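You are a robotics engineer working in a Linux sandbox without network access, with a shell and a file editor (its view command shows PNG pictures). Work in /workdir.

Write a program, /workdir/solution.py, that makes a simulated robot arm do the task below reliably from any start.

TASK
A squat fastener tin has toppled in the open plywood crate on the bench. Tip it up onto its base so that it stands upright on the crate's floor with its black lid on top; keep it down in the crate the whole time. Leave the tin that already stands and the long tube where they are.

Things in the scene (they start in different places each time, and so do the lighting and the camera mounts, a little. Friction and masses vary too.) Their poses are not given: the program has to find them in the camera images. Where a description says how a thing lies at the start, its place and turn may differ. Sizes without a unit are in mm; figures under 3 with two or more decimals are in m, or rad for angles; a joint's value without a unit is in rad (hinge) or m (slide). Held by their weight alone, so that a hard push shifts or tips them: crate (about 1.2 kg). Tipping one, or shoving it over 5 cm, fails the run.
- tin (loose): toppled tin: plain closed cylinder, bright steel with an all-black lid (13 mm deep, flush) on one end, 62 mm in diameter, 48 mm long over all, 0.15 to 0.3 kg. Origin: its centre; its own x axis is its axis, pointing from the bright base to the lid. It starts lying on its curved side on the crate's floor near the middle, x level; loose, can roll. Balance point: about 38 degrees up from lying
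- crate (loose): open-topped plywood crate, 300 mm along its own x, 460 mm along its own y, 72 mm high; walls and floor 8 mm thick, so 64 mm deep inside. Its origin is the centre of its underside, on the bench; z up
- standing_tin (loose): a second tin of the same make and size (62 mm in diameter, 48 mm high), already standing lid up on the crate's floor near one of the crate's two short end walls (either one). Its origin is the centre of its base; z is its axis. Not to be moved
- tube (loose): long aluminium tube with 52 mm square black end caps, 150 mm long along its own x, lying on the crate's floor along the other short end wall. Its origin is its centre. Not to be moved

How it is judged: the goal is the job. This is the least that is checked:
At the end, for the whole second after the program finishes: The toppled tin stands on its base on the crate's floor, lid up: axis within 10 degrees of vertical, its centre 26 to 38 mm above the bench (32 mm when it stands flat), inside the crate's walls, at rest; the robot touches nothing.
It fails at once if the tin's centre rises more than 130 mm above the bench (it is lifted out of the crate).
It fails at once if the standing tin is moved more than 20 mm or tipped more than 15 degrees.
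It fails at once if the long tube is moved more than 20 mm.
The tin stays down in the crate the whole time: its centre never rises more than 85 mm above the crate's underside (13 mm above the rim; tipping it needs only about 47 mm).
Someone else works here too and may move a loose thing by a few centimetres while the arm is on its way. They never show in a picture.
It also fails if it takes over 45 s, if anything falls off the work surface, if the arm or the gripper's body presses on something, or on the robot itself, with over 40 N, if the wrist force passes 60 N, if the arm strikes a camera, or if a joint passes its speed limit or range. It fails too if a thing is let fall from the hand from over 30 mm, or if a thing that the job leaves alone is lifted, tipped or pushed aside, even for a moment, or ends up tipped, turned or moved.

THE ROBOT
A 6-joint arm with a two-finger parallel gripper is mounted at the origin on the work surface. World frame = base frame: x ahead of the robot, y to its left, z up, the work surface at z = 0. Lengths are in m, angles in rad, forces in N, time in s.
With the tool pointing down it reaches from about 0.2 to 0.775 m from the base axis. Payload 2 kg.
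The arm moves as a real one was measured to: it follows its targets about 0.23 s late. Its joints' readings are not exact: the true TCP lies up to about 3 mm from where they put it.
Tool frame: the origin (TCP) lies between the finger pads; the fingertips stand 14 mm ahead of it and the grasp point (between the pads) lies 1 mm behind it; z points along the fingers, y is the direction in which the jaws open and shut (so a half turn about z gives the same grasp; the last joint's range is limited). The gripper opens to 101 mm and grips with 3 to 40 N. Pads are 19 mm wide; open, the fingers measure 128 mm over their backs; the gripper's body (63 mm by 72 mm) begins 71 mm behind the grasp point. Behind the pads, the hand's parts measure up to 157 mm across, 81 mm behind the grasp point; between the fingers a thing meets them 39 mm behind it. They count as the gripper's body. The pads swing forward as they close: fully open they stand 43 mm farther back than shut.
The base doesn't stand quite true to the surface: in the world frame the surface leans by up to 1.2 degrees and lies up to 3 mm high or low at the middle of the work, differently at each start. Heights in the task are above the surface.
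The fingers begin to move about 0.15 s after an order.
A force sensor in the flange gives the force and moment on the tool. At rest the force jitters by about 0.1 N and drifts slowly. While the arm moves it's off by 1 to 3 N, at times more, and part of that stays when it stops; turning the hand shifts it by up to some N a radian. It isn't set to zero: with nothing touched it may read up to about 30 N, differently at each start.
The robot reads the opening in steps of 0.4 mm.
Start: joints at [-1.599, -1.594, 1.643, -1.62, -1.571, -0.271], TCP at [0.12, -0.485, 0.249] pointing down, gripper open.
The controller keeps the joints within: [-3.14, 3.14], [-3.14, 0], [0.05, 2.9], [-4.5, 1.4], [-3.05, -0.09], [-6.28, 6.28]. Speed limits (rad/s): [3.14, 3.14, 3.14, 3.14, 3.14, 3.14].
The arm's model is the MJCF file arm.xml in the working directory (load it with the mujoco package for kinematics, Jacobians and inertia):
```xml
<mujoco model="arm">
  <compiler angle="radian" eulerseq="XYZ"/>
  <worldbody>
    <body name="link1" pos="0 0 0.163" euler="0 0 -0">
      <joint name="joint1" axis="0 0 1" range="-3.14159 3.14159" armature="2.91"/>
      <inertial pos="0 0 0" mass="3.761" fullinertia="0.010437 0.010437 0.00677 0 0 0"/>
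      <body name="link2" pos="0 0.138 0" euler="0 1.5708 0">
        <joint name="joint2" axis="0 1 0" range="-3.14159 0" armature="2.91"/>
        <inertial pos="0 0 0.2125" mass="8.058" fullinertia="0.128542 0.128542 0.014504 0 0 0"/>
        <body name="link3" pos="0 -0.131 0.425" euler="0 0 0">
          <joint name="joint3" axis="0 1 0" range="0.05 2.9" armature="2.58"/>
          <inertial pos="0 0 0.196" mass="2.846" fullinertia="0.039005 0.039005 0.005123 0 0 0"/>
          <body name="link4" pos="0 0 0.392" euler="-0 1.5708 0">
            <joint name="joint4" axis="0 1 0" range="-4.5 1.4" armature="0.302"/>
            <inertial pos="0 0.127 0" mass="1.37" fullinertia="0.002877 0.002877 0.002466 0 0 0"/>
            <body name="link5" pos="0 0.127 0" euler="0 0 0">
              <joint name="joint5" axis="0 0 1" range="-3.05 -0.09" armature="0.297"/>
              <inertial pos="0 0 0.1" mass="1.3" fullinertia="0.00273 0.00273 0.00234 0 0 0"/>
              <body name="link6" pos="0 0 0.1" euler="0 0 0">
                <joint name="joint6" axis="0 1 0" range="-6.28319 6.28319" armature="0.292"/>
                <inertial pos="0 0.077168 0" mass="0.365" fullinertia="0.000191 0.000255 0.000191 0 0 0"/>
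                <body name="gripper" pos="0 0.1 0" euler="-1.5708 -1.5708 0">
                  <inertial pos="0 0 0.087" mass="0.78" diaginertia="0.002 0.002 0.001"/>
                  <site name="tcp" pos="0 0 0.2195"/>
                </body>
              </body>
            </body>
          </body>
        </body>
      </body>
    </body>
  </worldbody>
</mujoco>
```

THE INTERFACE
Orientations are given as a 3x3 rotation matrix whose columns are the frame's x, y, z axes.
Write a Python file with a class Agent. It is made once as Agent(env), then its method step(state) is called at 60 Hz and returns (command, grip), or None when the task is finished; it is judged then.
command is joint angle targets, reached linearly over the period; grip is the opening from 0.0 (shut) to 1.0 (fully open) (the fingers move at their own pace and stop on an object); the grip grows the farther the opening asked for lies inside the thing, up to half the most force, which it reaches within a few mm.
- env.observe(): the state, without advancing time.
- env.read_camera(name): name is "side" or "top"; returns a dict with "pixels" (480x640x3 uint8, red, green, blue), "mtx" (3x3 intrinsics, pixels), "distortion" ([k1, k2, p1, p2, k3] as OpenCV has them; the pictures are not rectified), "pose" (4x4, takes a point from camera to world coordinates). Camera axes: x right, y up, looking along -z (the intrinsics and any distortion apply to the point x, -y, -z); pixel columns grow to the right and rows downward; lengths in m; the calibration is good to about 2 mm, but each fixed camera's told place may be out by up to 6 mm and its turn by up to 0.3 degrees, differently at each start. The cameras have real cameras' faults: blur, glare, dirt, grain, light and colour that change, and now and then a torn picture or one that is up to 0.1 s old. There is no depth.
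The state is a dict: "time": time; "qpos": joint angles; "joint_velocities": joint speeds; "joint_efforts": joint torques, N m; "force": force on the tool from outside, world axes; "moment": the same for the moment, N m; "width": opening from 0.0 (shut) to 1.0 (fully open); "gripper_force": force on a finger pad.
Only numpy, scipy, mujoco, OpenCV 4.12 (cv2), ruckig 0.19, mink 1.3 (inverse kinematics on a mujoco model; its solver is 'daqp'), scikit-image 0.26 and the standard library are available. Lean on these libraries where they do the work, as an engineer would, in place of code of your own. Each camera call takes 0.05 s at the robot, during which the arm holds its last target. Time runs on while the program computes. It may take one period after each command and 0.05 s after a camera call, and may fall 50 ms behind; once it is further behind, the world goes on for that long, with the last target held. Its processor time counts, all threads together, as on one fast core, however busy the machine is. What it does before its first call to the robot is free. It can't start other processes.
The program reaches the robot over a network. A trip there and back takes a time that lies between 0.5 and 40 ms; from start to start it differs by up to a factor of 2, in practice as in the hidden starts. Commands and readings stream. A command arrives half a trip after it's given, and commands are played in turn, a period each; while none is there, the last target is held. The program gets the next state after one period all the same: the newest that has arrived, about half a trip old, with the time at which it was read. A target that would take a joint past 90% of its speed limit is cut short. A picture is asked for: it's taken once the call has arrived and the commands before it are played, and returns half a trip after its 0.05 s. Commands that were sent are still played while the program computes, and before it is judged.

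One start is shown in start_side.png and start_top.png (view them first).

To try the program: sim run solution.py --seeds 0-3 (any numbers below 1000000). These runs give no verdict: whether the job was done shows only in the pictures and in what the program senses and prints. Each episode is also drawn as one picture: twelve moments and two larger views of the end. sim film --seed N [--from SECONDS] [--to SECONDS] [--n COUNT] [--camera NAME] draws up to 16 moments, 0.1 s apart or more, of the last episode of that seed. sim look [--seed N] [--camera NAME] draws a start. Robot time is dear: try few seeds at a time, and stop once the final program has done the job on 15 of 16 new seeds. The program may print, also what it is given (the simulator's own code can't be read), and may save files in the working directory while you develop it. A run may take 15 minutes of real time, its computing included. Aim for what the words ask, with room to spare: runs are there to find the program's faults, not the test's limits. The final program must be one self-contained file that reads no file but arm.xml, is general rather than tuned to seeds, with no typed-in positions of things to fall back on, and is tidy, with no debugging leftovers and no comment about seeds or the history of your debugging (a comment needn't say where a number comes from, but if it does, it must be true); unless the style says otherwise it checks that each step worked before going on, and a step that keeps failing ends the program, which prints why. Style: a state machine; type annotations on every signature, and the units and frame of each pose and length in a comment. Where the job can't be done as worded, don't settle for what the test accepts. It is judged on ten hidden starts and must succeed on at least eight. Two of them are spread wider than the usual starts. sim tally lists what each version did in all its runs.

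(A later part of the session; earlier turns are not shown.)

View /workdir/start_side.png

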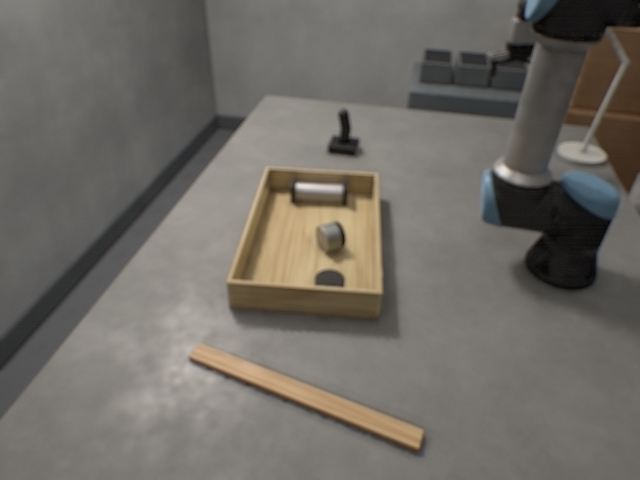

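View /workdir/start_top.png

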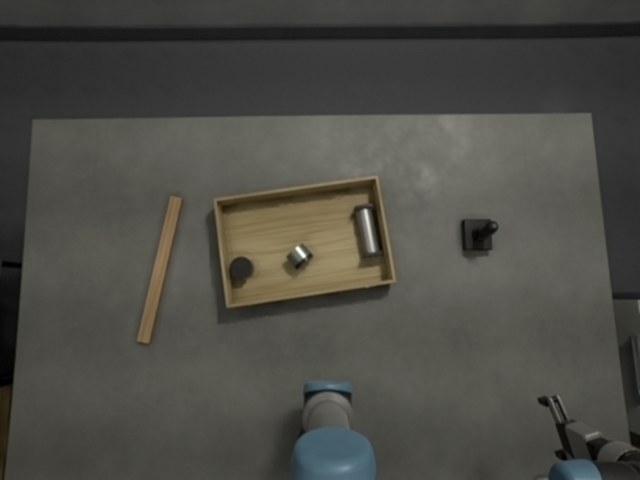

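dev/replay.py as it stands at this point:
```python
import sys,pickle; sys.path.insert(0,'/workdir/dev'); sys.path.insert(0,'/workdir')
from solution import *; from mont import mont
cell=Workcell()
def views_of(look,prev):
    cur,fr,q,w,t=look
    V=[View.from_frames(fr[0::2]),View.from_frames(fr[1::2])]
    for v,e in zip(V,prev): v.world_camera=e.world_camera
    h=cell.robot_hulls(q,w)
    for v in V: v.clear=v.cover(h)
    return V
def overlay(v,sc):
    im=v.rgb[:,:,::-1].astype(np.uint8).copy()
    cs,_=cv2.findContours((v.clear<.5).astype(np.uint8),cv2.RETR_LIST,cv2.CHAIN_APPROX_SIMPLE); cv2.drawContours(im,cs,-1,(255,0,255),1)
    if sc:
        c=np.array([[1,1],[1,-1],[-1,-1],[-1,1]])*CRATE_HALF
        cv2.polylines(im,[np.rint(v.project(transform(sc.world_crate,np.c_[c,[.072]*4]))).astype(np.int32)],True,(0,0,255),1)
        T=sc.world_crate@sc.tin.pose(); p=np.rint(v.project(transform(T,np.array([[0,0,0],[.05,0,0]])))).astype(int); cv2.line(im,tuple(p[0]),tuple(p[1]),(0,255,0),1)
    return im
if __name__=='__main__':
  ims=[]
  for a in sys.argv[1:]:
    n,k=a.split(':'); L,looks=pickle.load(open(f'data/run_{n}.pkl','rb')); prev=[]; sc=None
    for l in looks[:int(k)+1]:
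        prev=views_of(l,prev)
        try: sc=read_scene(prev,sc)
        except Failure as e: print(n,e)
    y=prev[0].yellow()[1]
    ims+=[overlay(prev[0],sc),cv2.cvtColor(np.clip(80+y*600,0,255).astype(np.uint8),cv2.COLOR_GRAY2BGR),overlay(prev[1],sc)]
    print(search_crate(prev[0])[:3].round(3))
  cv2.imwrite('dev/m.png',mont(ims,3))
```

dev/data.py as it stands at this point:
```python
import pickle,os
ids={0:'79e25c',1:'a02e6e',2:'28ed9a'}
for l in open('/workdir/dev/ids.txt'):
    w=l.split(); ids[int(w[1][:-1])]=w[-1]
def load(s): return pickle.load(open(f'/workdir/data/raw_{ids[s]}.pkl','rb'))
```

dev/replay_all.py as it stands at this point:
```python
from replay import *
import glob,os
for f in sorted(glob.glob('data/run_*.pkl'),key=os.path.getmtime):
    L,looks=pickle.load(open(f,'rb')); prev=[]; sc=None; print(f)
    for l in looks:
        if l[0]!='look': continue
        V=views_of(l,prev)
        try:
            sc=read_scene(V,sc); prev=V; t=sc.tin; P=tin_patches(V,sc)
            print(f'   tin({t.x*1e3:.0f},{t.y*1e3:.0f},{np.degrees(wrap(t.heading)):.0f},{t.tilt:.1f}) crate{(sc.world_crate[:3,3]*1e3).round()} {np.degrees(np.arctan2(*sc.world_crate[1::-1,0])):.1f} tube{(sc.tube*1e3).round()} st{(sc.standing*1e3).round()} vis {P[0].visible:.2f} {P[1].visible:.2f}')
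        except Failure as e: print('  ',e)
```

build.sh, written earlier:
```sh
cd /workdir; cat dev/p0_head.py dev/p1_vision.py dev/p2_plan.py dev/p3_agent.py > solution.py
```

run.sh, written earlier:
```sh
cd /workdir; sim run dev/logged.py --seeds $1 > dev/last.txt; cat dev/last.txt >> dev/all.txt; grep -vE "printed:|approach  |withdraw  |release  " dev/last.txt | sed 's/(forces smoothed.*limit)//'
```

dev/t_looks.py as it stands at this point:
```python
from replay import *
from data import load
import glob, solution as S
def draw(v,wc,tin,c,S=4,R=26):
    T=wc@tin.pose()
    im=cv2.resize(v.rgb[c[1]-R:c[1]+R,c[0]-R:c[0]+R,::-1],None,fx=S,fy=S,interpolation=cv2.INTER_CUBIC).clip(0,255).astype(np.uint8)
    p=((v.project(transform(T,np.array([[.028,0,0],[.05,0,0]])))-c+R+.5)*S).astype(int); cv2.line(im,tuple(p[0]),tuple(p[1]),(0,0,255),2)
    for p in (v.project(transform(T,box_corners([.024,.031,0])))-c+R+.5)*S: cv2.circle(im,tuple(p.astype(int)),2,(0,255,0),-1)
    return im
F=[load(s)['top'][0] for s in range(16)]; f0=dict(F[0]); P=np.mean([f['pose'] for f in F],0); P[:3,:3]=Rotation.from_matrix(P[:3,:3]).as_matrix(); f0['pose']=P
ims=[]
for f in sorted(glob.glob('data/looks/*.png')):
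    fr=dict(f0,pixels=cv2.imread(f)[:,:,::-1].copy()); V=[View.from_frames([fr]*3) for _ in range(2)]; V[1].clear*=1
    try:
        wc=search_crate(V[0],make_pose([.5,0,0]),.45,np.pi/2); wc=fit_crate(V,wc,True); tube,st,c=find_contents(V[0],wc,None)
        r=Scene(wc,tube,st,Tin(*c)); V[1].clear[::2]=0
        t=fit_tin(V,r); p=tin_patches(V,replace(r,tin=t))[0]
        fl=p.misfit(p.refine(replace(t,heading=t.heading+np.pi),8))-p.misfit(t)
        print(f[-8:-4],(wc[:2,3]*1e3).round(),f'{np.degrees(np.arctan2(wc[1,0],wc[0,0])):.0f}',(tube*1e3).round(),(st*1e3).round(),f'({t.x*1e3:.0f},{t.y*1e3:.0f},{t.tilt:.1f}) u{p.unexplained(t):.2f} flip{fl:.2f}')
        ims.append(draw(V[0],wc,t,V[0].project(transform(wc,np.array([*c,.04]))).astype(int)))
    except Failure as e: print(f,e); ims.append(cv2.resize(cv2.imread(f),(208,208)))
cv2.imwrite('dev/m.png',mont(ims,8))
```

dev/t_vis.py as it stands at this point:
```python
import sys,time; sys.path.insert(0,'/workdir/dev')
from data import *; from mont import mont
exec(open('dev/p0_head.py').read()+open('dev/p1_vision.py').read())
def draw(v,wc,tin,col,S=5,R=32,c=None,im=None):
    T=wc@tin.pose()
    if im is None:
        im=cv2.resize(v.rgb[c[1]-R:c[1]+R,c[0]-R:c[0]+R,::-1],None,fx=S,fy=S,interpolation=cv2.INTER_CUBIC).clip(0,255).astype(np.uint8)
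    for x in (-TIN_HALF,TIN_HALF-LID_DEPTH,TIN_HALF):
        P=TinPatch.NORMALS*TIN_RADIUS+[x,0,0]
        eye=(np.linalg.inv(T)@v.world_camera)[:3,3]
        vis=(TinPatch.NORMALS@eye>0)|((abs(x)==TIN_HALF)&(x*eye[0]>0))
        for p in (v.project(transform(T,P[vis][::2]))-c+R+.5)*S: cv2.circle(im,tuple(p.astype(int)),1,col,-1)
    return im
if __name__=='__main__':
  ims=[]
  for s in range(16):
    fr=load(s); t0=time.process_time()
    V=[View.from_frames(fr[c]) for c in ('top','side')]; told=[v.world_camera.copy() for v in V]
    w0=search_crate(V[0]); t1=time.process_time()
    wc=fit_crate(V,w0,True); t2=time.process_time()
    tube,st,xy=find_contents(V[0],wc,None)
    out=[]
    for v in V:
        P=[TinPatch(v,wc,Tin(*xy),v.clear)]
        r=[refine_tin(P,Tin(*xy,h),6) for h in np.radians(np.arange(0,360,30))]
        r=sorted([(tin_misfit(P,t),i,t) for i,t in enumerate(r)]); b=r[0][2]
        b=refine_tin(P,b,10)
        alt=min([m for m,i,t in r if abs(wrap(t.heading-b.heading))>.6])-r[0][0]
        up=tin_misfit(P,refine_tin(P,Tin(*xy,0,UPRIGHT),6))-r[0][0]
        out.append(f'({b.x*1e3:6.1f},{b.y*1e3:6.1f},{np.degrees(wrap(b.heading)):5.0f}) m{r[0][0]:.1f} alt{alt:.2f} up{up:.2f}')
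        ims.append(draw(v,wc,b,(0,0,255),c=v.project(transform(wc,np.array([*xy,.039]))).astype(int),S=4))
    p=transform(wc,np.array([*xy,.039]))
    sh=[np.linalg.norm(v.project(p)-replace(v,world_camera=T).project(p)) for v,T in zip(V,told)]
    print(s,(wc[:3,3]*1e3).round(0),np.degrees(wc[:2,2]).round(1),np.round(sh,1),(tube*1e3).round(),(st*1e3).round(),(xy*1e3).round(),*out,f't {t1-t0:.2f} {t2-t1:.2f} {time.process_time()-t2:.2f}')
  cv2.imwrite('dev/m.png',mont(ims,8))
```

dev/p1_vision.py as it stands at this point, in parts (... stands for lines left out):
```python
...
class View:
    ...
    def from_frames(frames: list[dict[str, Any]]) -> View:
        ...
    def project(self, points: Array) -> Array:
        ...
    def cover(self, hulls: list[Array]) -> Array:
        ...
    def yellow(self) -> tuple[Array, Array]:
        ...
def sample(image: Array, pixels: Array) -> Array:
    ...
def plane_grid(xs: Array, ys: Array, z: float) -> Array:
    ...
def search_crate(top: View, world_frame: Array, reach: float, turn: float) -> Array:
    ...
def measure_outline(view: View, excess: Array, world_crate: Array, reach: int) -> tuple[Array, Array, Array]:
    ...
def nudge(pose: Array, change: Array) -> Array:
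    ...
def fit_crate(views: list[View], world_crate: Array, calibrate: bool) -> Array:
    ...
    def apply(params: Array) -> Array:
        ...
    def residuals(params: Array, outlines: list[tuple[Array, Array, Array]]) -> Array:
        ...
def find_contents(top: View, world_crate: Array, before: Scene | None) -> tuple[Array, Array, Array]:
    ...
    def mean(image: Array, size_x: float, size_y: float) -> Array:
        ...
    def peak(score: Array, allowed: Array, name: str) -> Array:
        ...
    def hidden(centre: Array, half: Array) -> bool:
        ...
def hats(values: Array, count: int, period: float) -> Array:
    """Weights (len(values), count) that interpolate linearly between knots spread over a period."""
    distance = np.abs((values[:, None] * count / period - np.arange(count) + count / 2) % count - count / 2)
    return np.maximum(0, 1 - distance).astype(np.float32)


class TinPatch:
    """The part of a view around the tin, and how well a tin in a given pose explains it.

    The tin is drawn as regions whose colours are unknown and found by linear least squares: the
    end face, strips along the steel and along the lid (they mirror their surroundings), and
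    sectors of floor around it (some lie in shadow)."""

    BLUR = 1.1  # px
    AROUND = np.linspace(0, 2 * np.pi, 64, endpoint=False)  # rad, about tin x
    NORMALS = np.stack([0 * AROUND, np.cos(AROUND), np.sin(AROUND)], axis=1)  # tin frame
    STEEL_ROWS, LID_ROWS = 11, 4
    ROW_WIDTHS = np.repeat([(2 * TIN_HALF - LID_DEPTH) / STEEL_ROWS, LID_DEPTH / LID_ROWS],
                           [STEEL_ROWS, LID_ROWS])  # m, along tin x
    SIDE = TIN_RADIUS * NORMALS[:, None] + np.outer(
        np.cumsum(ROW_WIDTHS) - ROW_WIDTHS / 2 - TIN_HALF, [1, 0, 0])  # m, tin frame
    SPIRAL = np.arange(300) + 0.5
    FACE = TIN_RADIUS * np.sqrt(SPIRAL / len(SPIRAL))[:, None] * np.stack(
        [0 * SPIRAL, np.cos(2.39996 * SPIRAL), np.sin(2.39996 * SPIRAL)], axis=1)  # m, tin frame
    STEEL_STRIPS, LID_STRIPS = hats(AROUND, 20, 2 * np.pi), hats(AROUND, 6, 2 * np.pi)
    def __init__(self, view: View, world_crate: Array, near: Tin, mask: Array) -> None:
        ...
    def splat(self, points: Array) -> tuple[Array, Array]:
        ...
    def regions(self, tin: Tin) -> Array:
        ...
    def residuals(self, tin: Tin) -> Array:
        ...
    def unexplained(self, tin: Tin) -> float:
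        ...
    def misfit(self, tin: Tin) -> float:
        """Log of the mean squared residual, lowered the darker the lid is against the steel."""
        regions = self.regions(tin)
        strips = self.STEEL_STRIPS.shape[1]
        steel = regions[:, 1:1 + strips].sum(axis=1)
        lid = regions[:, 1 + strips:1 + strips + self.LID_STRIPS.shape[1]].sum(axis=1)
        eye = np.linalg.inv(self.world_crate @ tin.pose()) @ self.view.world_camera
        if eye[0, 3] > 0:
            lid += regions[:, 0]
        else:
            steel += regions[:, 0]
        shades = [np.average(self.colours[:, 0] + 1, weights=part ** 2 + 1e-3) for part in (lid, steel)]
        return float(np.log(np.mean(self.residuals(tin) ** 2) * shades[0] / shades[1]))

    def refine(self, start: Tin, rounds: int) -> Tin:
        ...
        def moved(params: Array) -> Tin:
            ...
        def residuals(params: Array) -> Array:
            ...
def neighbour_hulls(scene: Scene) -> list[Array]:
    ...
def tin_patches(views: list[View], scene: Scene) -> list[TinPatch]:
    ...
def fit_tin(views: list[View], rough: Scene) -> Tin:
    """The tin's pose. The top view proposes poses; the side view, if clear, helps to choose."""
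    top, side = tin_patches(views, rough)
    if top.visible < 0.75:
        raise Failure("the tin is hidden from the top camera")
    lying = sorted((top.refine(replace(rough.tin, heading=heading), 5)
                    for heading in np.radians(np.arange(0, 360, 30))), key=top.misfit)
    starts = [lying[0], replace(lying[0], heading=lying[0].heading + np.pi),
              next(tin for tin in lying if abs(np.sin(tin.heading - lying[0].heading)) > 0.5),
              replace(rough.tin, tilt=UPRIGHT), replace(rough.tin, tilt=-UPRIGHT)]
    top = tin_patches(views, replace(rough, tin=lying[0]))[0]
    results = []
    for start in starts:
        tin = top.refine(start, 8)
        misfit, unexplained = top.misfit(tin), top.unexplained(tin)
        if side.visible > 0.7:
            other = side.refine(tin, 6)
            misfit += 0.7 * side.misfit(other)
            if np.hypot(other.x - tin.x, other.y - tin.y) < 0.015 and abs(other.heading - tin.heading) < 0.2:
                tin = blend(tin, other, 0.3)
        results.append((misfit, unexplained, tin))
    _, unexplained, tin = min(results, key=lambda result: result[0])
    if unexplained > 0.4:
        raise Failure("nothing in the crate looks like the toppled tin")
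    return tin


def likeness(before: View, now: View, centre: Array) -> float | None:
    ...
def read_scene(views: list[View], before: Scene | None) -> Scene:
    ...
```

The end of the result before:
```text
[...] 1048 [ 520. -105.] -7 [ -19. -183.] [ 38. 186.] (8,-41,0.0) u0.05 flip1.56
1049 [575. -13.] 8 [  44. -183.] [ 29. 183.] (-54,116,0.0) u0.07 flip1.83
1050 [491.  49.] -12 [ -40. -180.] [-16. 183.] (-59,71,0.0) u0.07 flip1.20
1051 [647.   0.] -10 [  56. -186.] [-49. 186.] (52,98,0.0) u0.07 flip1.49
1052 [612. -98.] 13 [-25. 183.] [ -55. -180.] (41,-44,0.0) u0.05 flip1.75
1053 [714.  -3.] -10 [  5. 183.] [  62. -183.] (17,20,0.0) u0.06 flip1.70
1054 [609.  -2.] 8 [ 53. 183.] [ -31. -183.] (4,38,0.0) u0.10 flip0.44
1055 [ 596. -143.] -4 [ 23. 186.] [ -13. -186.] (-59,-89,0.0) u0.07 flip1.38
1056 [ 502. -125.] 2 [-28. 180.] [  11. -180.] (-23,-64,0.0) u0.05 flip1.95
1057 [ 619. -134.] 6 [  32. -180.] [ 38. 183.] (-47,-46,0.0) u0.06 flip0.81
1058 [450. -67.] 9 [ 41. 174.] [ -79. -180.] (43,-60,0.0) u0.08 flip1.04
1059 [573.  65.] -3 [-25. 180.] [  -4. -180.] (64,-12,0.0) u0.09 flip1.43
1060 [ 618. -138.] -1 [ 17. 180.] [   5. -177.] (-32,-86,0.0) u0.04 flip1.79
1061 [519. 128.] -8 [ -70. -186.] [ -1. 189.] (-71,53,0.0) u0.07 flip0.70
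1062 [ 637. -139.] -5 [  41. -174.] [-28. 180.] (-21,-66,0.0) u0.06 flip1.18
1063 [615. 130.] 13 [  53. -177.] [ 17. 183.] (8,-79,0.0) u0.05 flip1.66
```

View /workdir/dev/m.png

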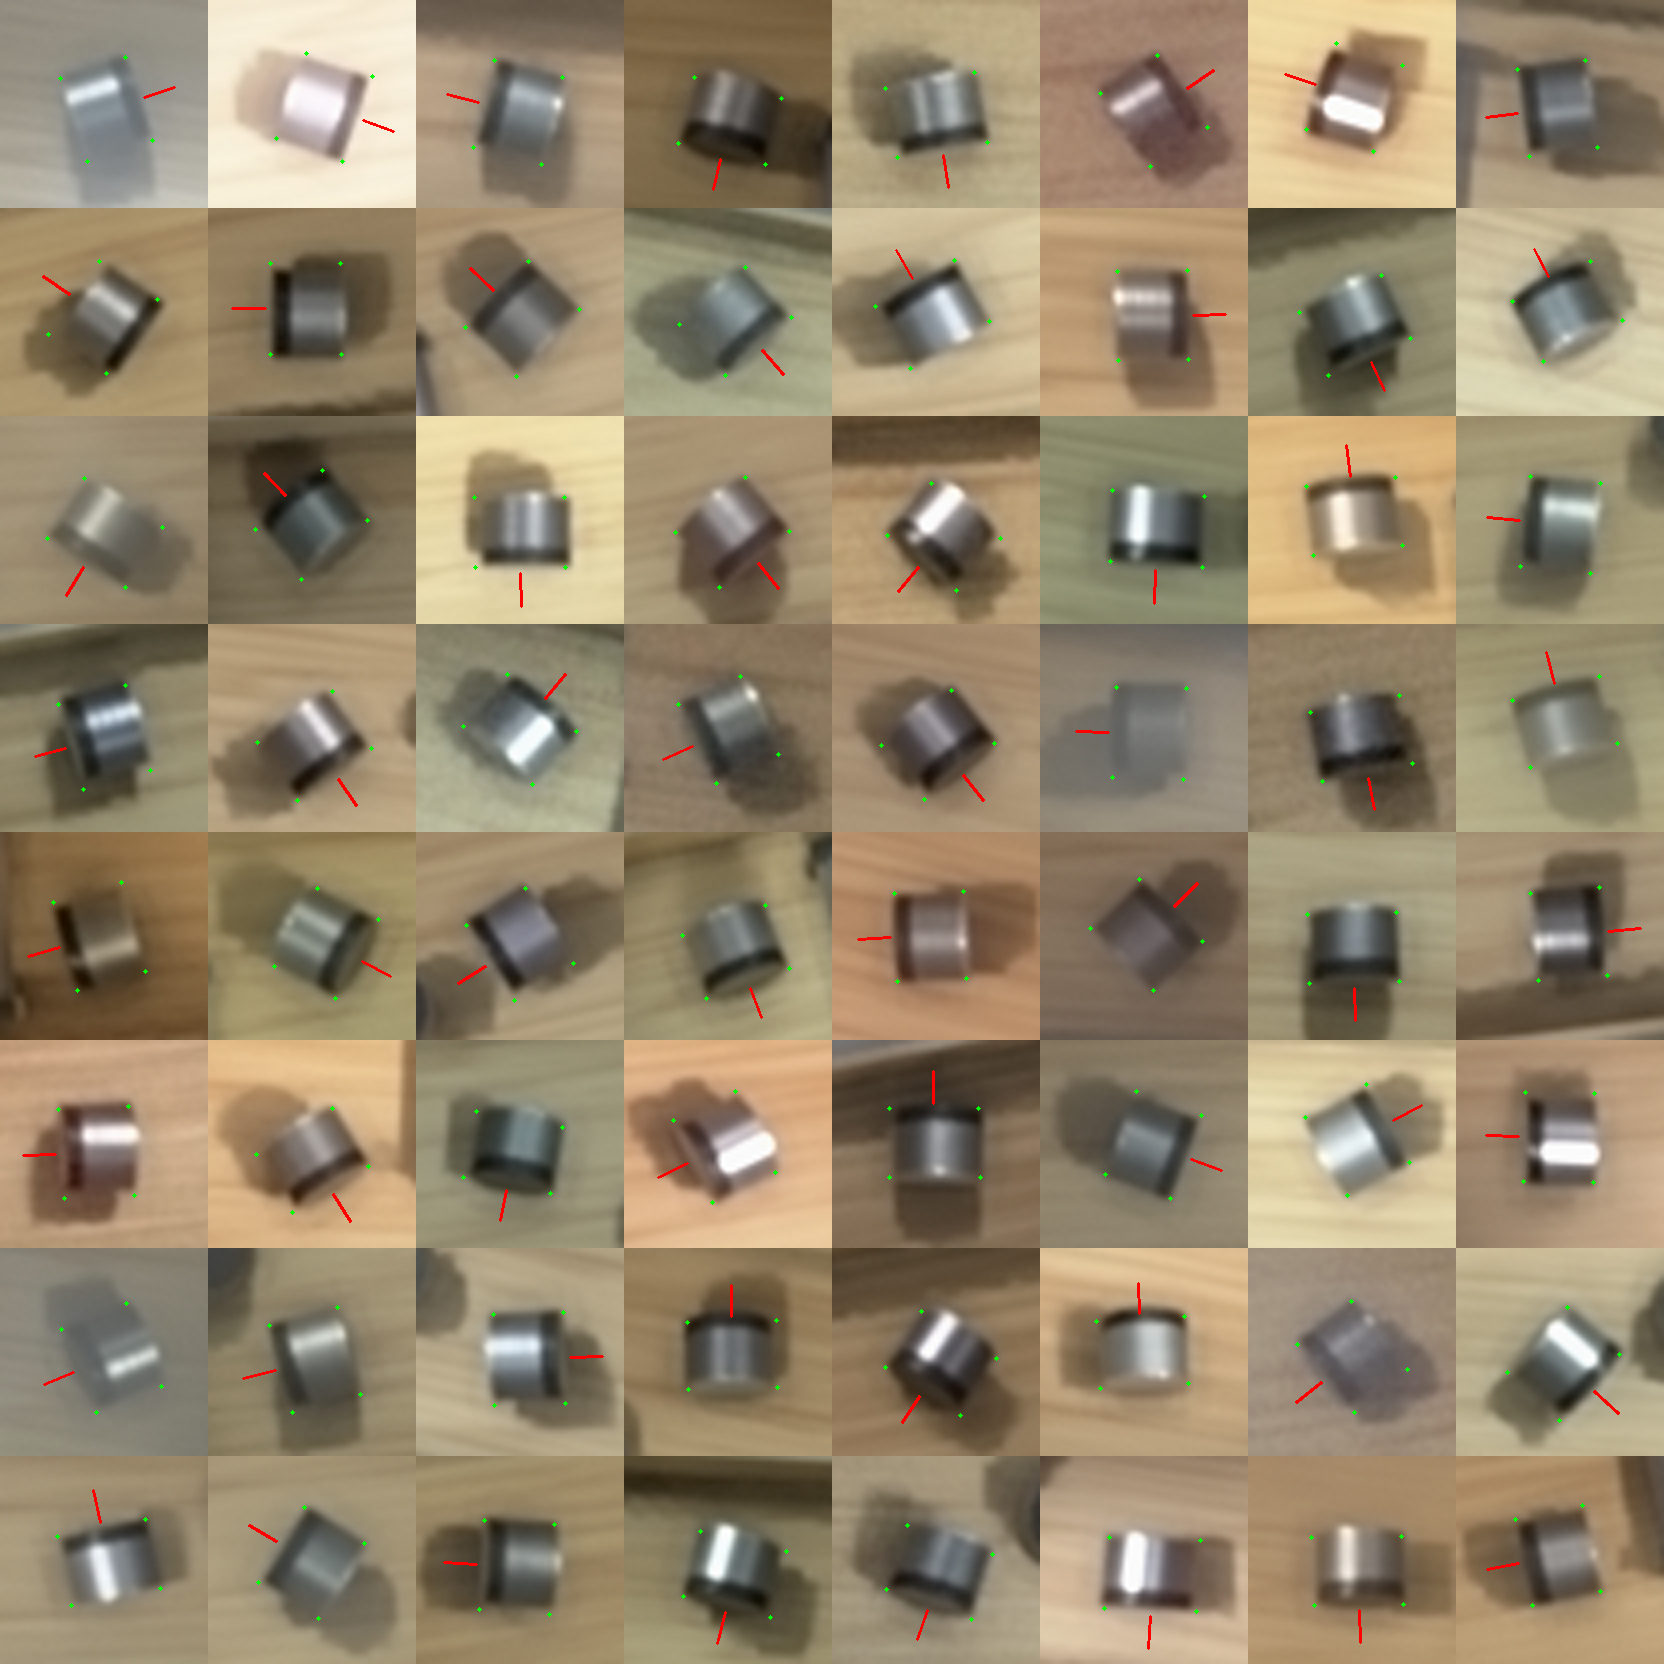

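```bash
cd /workdir; cat > dev/t_flip.py <<'E'
from replay import *
from data import load
import glob
F=[load(s)['top'][0] for s in range(16)]; f0=dict(F[0]); P=np.mean([f['pose'] for f in F],0); P[:3,:3]=Rotation.from_matrix(P[:3,:3]).as_matrix(); f0['pose']=P
C=[]
for f in sorted(glob.glob('data/looks/*.png')):
    fr=dict(f0,pixels=cv2.imread(f)[:,:,::-1].copy()); V=[View.from_frames([fr]*3) for _ in range(2)]
    wc=search_crate(V[0],make_pose([.5,0,0]),.45,np.pi/2); wc=fit_crate(V,wc,True); tube,st,c=find_contents(V[0],wc,None)
    r=Scene(wc,tube,st,Tin(*c)); V[1].clear[::2]=0; t=fit_tin(V,r)
    if '1008' in f: t=replace(t,heading=t.heading+np.pi)
    C.append((f[-8:-4],tin_patches(V,replace(r,tin=t))[0],t))
for s in range(16):
    fr=load(s); V=[View.from_frames(fr[c]) for c in ('top','side')]; sc=read_scene(V,None)
    for k in (0,1): C.append((f'{s}'+'ts'[k],tin_patches(V,sc)[k],sc.tin))
def sh(t,d): return replace(t,x=t.x+d*np.cos(t.heading),y=t.y+d*np.sin(t.heading))
for blur in (0.8,1.1,1.4):
  TinPatch.BLUR=blur
  for offs in ([0],[-.005,0,.005]):
    R=[]
    for n,p,t in C:
        o=[]
        for h in (0,np.pi):
            u=min((p.refine(sh(replace(t,heading=t.heading+h),d),8) for d in offs),key=p.misfit)
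            m=np.log(np.mean(p.residuals(u)**2)); o.append((m,p.misfit(u)-m))
        R.append(np.subtract(o[1],o[0]))
    R=np.array(R); side=np.array([c[0][-1]=='s' for c in C])
    for w in (1,2,3):
        m=R[:,0]+w*R[:,1]
        print(blur,len(offs),w,'top',[(C[i][0],round(m[i].item(),2)) for i in np.argsort(m) if not side[i]][:4],'side',[(C[i][0],round(m[i].item(),2)) for i in np.argsort(m) if side[i]][:3])
E
OPENBLAS_NUM_THREADS=1 python dev/t_flip.py
```

```text
0.8 1 1 top [('1008', 0.14), ('1029', 0.42), ('1054', 0.52), ('1006', 0.7)] side [('14s', -0.17), ('10s', 0.0), ('15s', 0.05)]
0.8 1 2 top [('1008', 0.42), ('1029', 0.53), ('1054', 0.64), ('1006', 0.92)] side [('14s', -0.36), ('15s', -0.12), ('10s', 0.25)]
0.8 1 3 top [('1029', 0.64), ('1008', 0.7), ('1054', 0.76), ('1006', 1.13)] side [('14s', -0.56), ('15s', -0.28), ('10s', 0.49)]
0.8 3 1 top [('1029', 0.42), ('1054', 0.52), ('1008', 0.55), ('1018', 0.7)] side [('14s', -0.17), ('10s', 0.01), ('15s', 0.04)]
0.8 3 2 top [('1029', 0.53), ('1054', 0.64), ('1008', 0.9), ('1006', 0.91)] side [('14s', -0.37), ('15s', -0.13), ('10s', 0.26)]
0.8 3 3 top [('1029', 0.64), ('1054', 0.76), ('1006', 1.12), ('1001', 1.14)] side [('14s', -0.56), ('15s', -0.3), ('10s', 0.51)]
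1.1 1 1 top [('1008', -0.05), ('1001', 0.43), ('1029', 0.44), ('1054', 0.44)] side [('14s', -0.15), ('10s', -0.02), ('15s', 0.07)]
1.1 1 2 top [('1008', 0.21), ('1029', 0.55), ('1054', 0.56), ('1001', 0.6)] side [('14s', -0.35), ('15s', -0.11), ('10s', 0.24)]
1.1 1 3 top [('1008', 0.46), ('1029', 0.65), ('1054', 0.68), ('1001', 0.76)] side [('14s', -0.55), ('15s', -0.29), ('10s', 0.5)]
1.1 3 1 top [('1008', 0.24), ('1001', 0.43), ('1029', 0.44), ('1054', 0.44)] side [('14s', -0.15), ('10s', -0.02), ('15s', 0.07)]
1.1 3 2 top [('1029', 0.55), ('1054', 0.56), ('1008', 0.58), ('1001', 0.6)] side [('14s', -0.35), ('15s', -0.11), ('10s', 0.25)]
1.1 3 3 top [('1029', 0.65), ('1054', 0.68), ('1001', 0.76), ('1008', 0.92)] side [('14s', -0.55), ('15s', -0.3), ('10s', 0.51)]
1.4 1 1 top [('1008', -0.15), ('1001', 0.15), ('1054', 0.31), ('1004', 0.41)] side [('14s', -0.14), ('10s', -0.0), ('15s', 0.1)]
1.4 1 2 top [('1008', 0.08), ('1001', 0.3), ('1054', 0.42), ('1029', 0.56)] side [('14s', -0.34), ('15s', -0.09), ('10s', 0.26)]
1.4 1 3 top [('1008', 0.32), ('1001', 0.45), ('1054', 0.54), ('1029', 0.67)] side [('14s', -0.54), ('15s', -0.29), ('10s', 0.53)]
1.4 3 1 top [('1008', -0.02), ('1001', 0.15), ('1054', 0.31), ('1004', 0.41)] side [('14s', -0.14), ('10s', -0.0), ('3s', -0.0)]
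1.4 3 2 top [('1001', 0.3), ('1008', 0.31), ('1054', 0.43), ('1029', 0.56)] side [('14s', -0.34), ('15s', -0.09), ('3s', 0.27)]
1.4 3 3 top [('1001', 0.45), ('1054', 0.54), ('1008', 0.63), ('1029', 0.67)] side [('14s', -0.54), ('15s', -0.29), ('3s', 0.53)]
```

```bash
cd /workdir; python - <<'E'
s=open('dev/p1_vision.py').read()
def rep(a,b):
    global s
    assert s.count(a)==1,(a,s.count(a)); s=s.replace(a,b)
rep("BLUR = 1.1","BLUR = 0.9")
rep("* shades[0] / shades[1]))","* (shades[0] / shades[1]) ** 2))")
rep("misfit += 0.7 *","misfit += 0.4 *")
rep(s[s.index("    starts = [lying[0]"):s.index("    results = []")],'''    best = lying[0]
    top = tin_patches(views, replace(rough, tin=best))[0]
    slid = [Tin(best.x + slide * np.cos(best.heading), best.y + slide * np.sin(best.heading))
            for slide in (-0.005, 0.0, 0.005)]  # m, along the axis
    starts = [min((top.refine(replace(tin, heading=heading), 6) for tin in slid), key=top.misfit)
              for heading in (best.heading, best.heading + np.pi)]
    starts += [tin for tin in lying if abs(np.sin(tin.heading - best.heading)) > 0.5][:1]
    starts += [replace(rough.tin, tilt=tilt) for tilt in (UPRIGHT, -UPRIGHT)]
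''')
open('dev/p1_vision.py','w').write(s)
E
sh dev/build.sh; export OPENBLAS_NUM_THREADS=1; python dev/t_looks.py | sort -t p -k2 | awk '{print $1,$NF,$(NF-1)}' | sort -k2 | head -5; python dev/replay_all.py | cut -c1-28 | paste -s | sed 's/data/\n/g'; for s in 1008 1029 1048 1032; do sh dev/run.sh $s; done
```

```text
1029 flip0.61 u0.13
1054 flip0.62 u0.11
1001 flip0.79 u0.07
1006 flip0.94 u0.10
1018 flip0.97 u0.07

/run_a02e6e.pkl	   tin(41,68,-150,0.0) crate	   tin(40,68,-150,0.0) crate	   tin(-3,1,-1,1.6) crate[48	
/run_9df013.pkl	   tin(49,-32,163,0.0) crate	   tin(48,-32,163,0.0) crate	   tin(-48,-5,0,1.6) crate[5	
/run_594535.pkl	   tin(50,-9,38,0.0) crate[5	   tin(51,-9,38,0.0) crate[5	   tin(43,1,-0,1.6) crate[55	
/run_8a1cf5.pkl	   tin(24,-78,-105,0.0) crat	   tin(24,-78,-106,0.0) crat	   tin(19,-85,-1,1.6) crate[	   tin(20,-85,-0,1.6) crate[	   tin(20,-85,-0,1.6) crate[	   tin(19,-85,-0,1.6) crate[	
/run_c00a3b.pkl	   tin(-73,-56,-108,0.0) cra	   tin(-73,-56,-108,0.0) cra	   tin(2,-1,-90,0.0) crate[4	   tin(1,-1,-90,0.0) crate[4	   tin(-1,-2,1,1.6) crate[48	
/run_ed95e1.pkl	   tin(-72,-24,164,0.0) crat	   tin(-73,-25,163,0.0) crat	   tin(-7,-9,91,0.0) crate[5	   tin(-9,-8,91,0.0) crate[5	   tin(-13,-10,1,1.6) crate[	
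/run_1eb785.pkl	   tin(61,79,-57,0.0) crate[	   tin(62,80,-57,0.0) crate[	   tin(3,-1,-89,0.0) crate[6	   tin(1,-3,2,1.6) crate[610	
/run_e35460.pkl	   tin(-23,-69,13,0.0) crate	   tin(-24,-70,12,0.0) crate	   tin(-1,-77,0,1.6) crate[5	
/run_14461e.pkl	   tin(-52,-74,-88,0.0) crat	   tin(-53,-74,-88,0.0) crat	   tin(-52,-76,0,1.6) crate[	
/run_7668ef.pkl	   tin(-33,-76,3,0.0) crate[	   tin(-34,-76,3,0.0) crate[	   tin(1,-79,1,1.6) crate[63	
/run_525611.pkl	   tin(42,-42,-142,0.0) crat	   tin(42,-42,-143,0.0) crat	   tin(4,-35,-8,1.6) crate[5	
/run_b0590c.pkl	   tin(-1,-57,-56,0.0) crate	   tin(-1,-57,-54,0.0) crate	   tin(-2,-59,0,1.6) crate[5	
/run_acad1f.pkl	   tin(51,44,-81,0.0) crate[	   tin(52,44,-79,0.0) crate[	   tin(-4,4,1,1.6) crate[ 50	
/run_c6378c.pkl	   tin(-58,-60,-80,0.0) crat	   tin(-58,-61,-80,0.0) crat	   tin(-57,-62,1,1.6) crate[
seed 1008: ran (19.97 s, 1.15 s of it while the program computed)
  peaks : {'wrist_N': 7.97, 'joint_speed': 0.41}
      0.0 look        dF 0.0 tin(36,-46,-139,0.0) crate[496.  10.   2.] tube[ -37. -180.] st[-10. 186.]
      0.0 choose_plan dF 0.1 TIP ends0 lean38 room20 goal(0,-40,-139)
      3.0 look        dF 0.4 tin(36,-46,-139,0.0) crate[496.  10.   2.] tube[ -37. -180.] st[-10. 183.]
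      3.1 choose_plan dF 0.8 TIP ends0 lean38 room20 goal(0,-40,-139)
      5.3 check       dF 0.4 
      5.3 descend     dF 1.3 
      7.7 grip        dF 5.4 w61.5 gf22
      9.0 carry       dF 5.6 w61.5 gf22
     12.1 set_down    dF11.2 drop12.1/14
    17.8 s: the tin stands upright, lid on top
     17.7 look        dF 0.1 tin(0,-45,2,1.6) crate[495.   9.   2.] tube[ -34. -180.] st[-10. 183.]
    ID e84acd
seed 1008 drawn, picture: /workdir/pics/film_34_1008.png
1 run
seed 1029: ran (25.84 s, 1.65 s of it while the program computed)
  peaks : {'wrist_N': 9.93, 'joint_speed': 0.41}
      0.0 look        dF 0.0 tin(43,35,97,0.0) crate[504.  95.  -0.] tube[  50. -189.] st[-34. 183.]
      0.0 choose_plan dF 0.1 TIP ends0 lean45 room20 goal(0,40,97)
      3.3 look        dF 0.3 tin(45,36,98,0.0) crate[504.  94.  -0.] tube[  62. -189.] st[-34. 183.]
      3.3 choose_plan dF 0.9 TIP ends0 lean45 room20 goal(0,40,98)
      5.4 check       dF 0.6 
      5.4 descend     dF 1.7 
      7.5 grip        dF 4.8 w61.5 gf22
      8.8 carry       dF 6.0 w61.5 gf23
     11.8 set_down    dF14.3 drop22.6/14
     19.0 look        dF 0.6 tin(45,36,98,0.0) crate[504.  94.  -0.] tube[  62. -189.] st[-34. 183.]
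    19.0 s: LOOK failed: the tin is hidden from the top camera
     19.0 step_back   dF 8.0 
     22.1 look        dF 0.4 tin(123,-139,93,0.0) crate[504.  95.  -0.] tube[  62. -189.] st[-34. 183.]
     22.1 choose_plan dF 0.0 TIP ends0 lean45 room20 goal(0,40,98)
    22.1 s: PLAN failed: the hand has no room to take the tin
     22.1 look        dF 0.7 tin(123,-139,93,0.0) crate[504.  95.  -0.] tube[  62. -189.] st[-34. 183.]
     22.9 choose_plan dF 0.0 TIP ends0 lean45 room20 goal(0,40,98)
    22.9 s: PLAN failed: the hand has no room to take the tin
     22.9 look        dF 0.1 tin(123,-139,93,0.0) crate[504.  95.  -0.] tube[  62. -189.] st[-34. 183.]
     23.7 choose_plan dF 0.0 TIP ends0 lean45 room20 goal(0,40,98)
    23.7 s: PLAN failed: the hand has no room to take the tin
    stopped: too many steps have failed
    ID 23b401
seed 1029 drawn, picture: /workdir/pics/film_35_1029.png
1 run
seed 1048: ran (20.47 s, 1.02 s of it while the program computed)
  peaks : {'wrist_N': 9.44, 'joint_speed': 0.41}
      0.0 look        dF 0.0 tin(9,-41,119,0.0) crate[ 499. -116.    2.] tube[ -19. -183.] st[ 41. 186.]
      0.0 choose_plan dF 0.1 TIP ends0 lean45 room20 goal(9,-41,119)
      3.0 look        dF 0.3 tin(8,-40,120,0.0) crate[ 499. -117.    2.] tube[ -16. -183.] st[ 41. 186.]
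      3.0 choose_plan dF 0.2 TIP ends0 lean45 room20 goal(8,-40,120)
      5.2 check       dF 0.5 
      5.2 descend     dF 1.4 
      7.7 grip        dF 3.9 w61.5 gf23
      9.0 carry       dF 5.0 w61.5 gf23
     12.7 set_down    dF12.8 drop12.1/14
    18.3 s: the tin stands upright, lid on top
     18.3 look        dF 0.4 tin(6,-40,-3,1.6) crate[ 499. -118.    2.] tube[ -16. -183.] st[ 38. 186.]
    ID 5fd4d6
seed 1048 drawn, picture: /workdir/pics/film_36_1048.png
1 run
seed 1032: ran (31.23 s, 1.69 s of it while the program computed)
  peaks : {'wrist_N': 12.77, 'joint_speed': 0.41}
      0.0 look        dF 0.0 tin(-75,96,100,0.0) crate[509.  11.   0.] tube[-58. 171.] st[  32. -189.]
      0.0 choose_plan dF 0.2 SHIFT ends0 lean-15 room5 goal(0,0,90)
      2.7 look        dF 0.5 tin(-76,96,101,0.0) crate[508.  11.   0.] tube[-58. 171.] st[  32. -189.]
      2.7 choose_plan dF 0.8 SHIFT ends0 lean-30 room5 goal(0,0,90)
      4.9 check       dF 0.1 
      4.9 descend     dF 1.5 
      7.3 grip        dF11.1 w61.5 gf19
      8.1 carry       dF11.7 w61.5 gf22
      9.3 set_down    dF17.3 drop5.8/7
     13.7 look        dF 0.4 tin(4,-1,90,0.0) crate[508.  11.   0.] tube[-58. 171.] st[  32. -189.]
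     13.8 choose_plan dF 0.5 TIP ends0 lean45 room20 goal(4,-1,90)
     16.5 check       dF 0.5 
     16.5 descend     dF 1.8 
     18.7 grip        dF 4.6 w61.5 gf22
     20.0 carry       dF10.9 w61.5 gf23
     23.0 set_down    dF16.2 drop15.9/14
    29.0 s: the tin stands upright, lid on top
     29.0 look        dF 0.3 tin(6,5,2,1.6) crate[508.  11.   0.] tube[-58. 171.] st[  32. -189.]
    ID 009f0d
seed 1032 drawn, picture: /workdir/pics/film_37_1032.png
1 run
```

View /workdir/pics/film_35_1029.png

```bash
cd /workdir; cat > dev/show.py <<'E'
from replay import *
L,looks=pickle.load(open(f'data/run_{sys.argv[1]}.pkl','rb')); prev=[]; sc=None; ims=[]
for l in looks[:int(sys.argv[2])]:
    V=views_of(l,prev)
    if l[0]=='look':
        try: sc=read_scene(V,sc); prev=V; print(sc.tin)
        except Failure as e: print(e)
    y=V[0].yellow()[1]
    for v,im in ((V[0],overlay(V[0],sc)),(V[0],cv2.cvtColor(np.clip(60+y*500,0,255).astype(np.uint8),cv2.COLOR_GRAY2BGR)),(V[1],overlay(V[1],sc))):
        c=v.project(sc.world_crate[:3,3]).astype(int); ims.append(cv2.resize(im[c[1]-85:c[1]+75,c[0]-105:c[0]+105],None,fx=2.6,fy=2.6,interpolation=cv2.INTER_CUBIC))
cv2.imwrite('dev/m.png',mont(ims,3))
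E
python dev/show.py 23b401 5
```

View /workdir/dev/m.png

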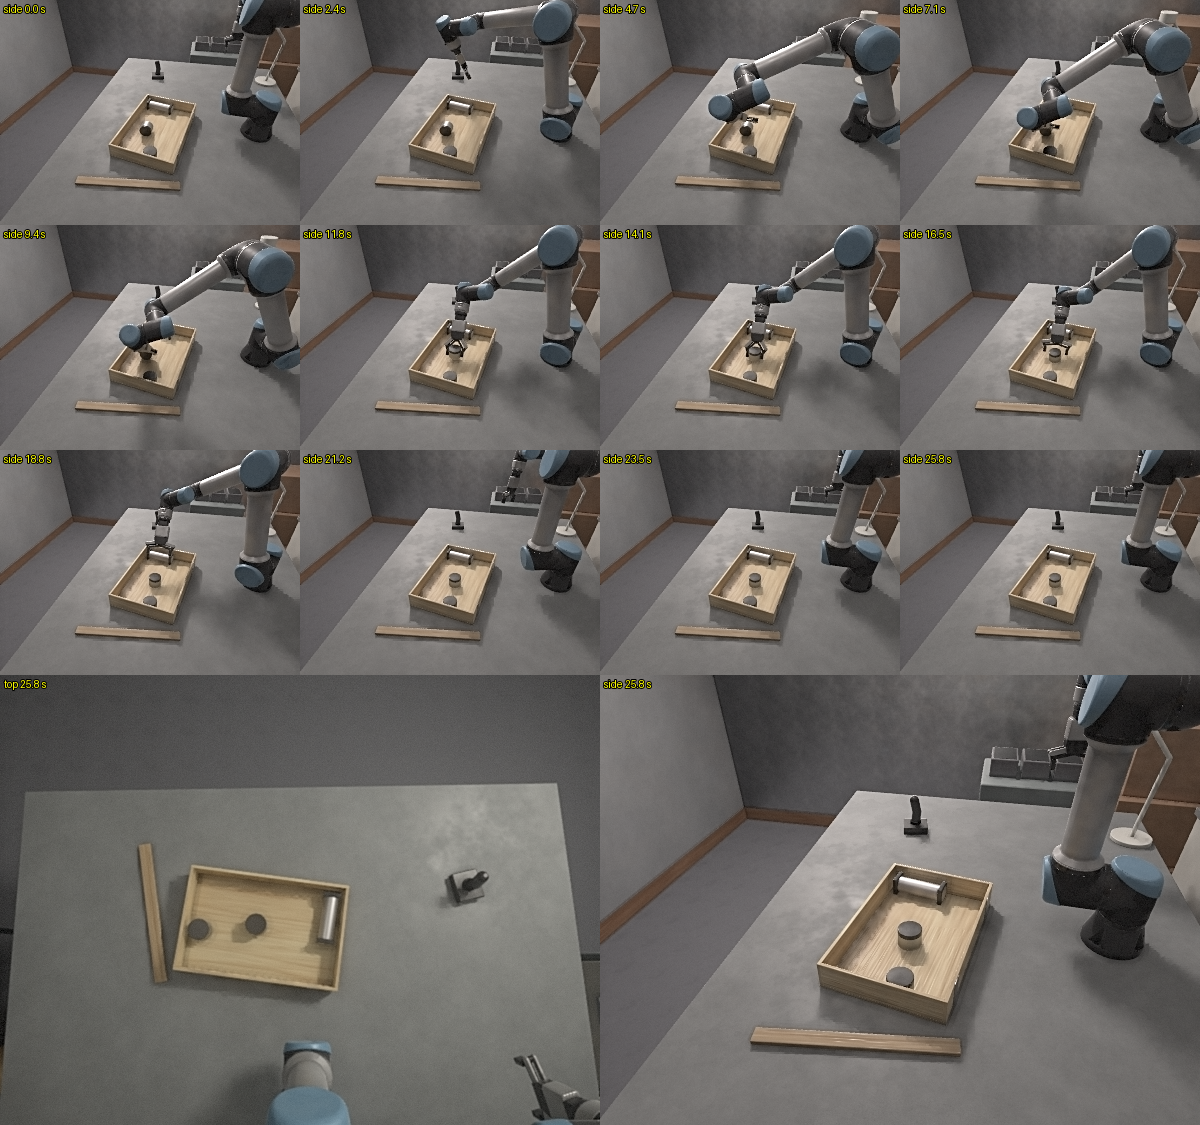

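```text
Tin(x=np.float64(0.04293159460919066), y=np.float64(0.03482398729581559), heading=np.float64(1.6843910907738358), tilt=np.float64(0.0))
Tin(x=np.float64(0.04544456369121312), y=np.float64(0.035899318792330166), heading=np.float64(1.7093084326913128), tilt=0.0)
the tin is hidden from the top camera
Tin(x=np.float64(0.12298552586285008), y=np.float64(-0.1389468781482286), heading=np.float64(1.624002588905721), tilt=0.0)
```

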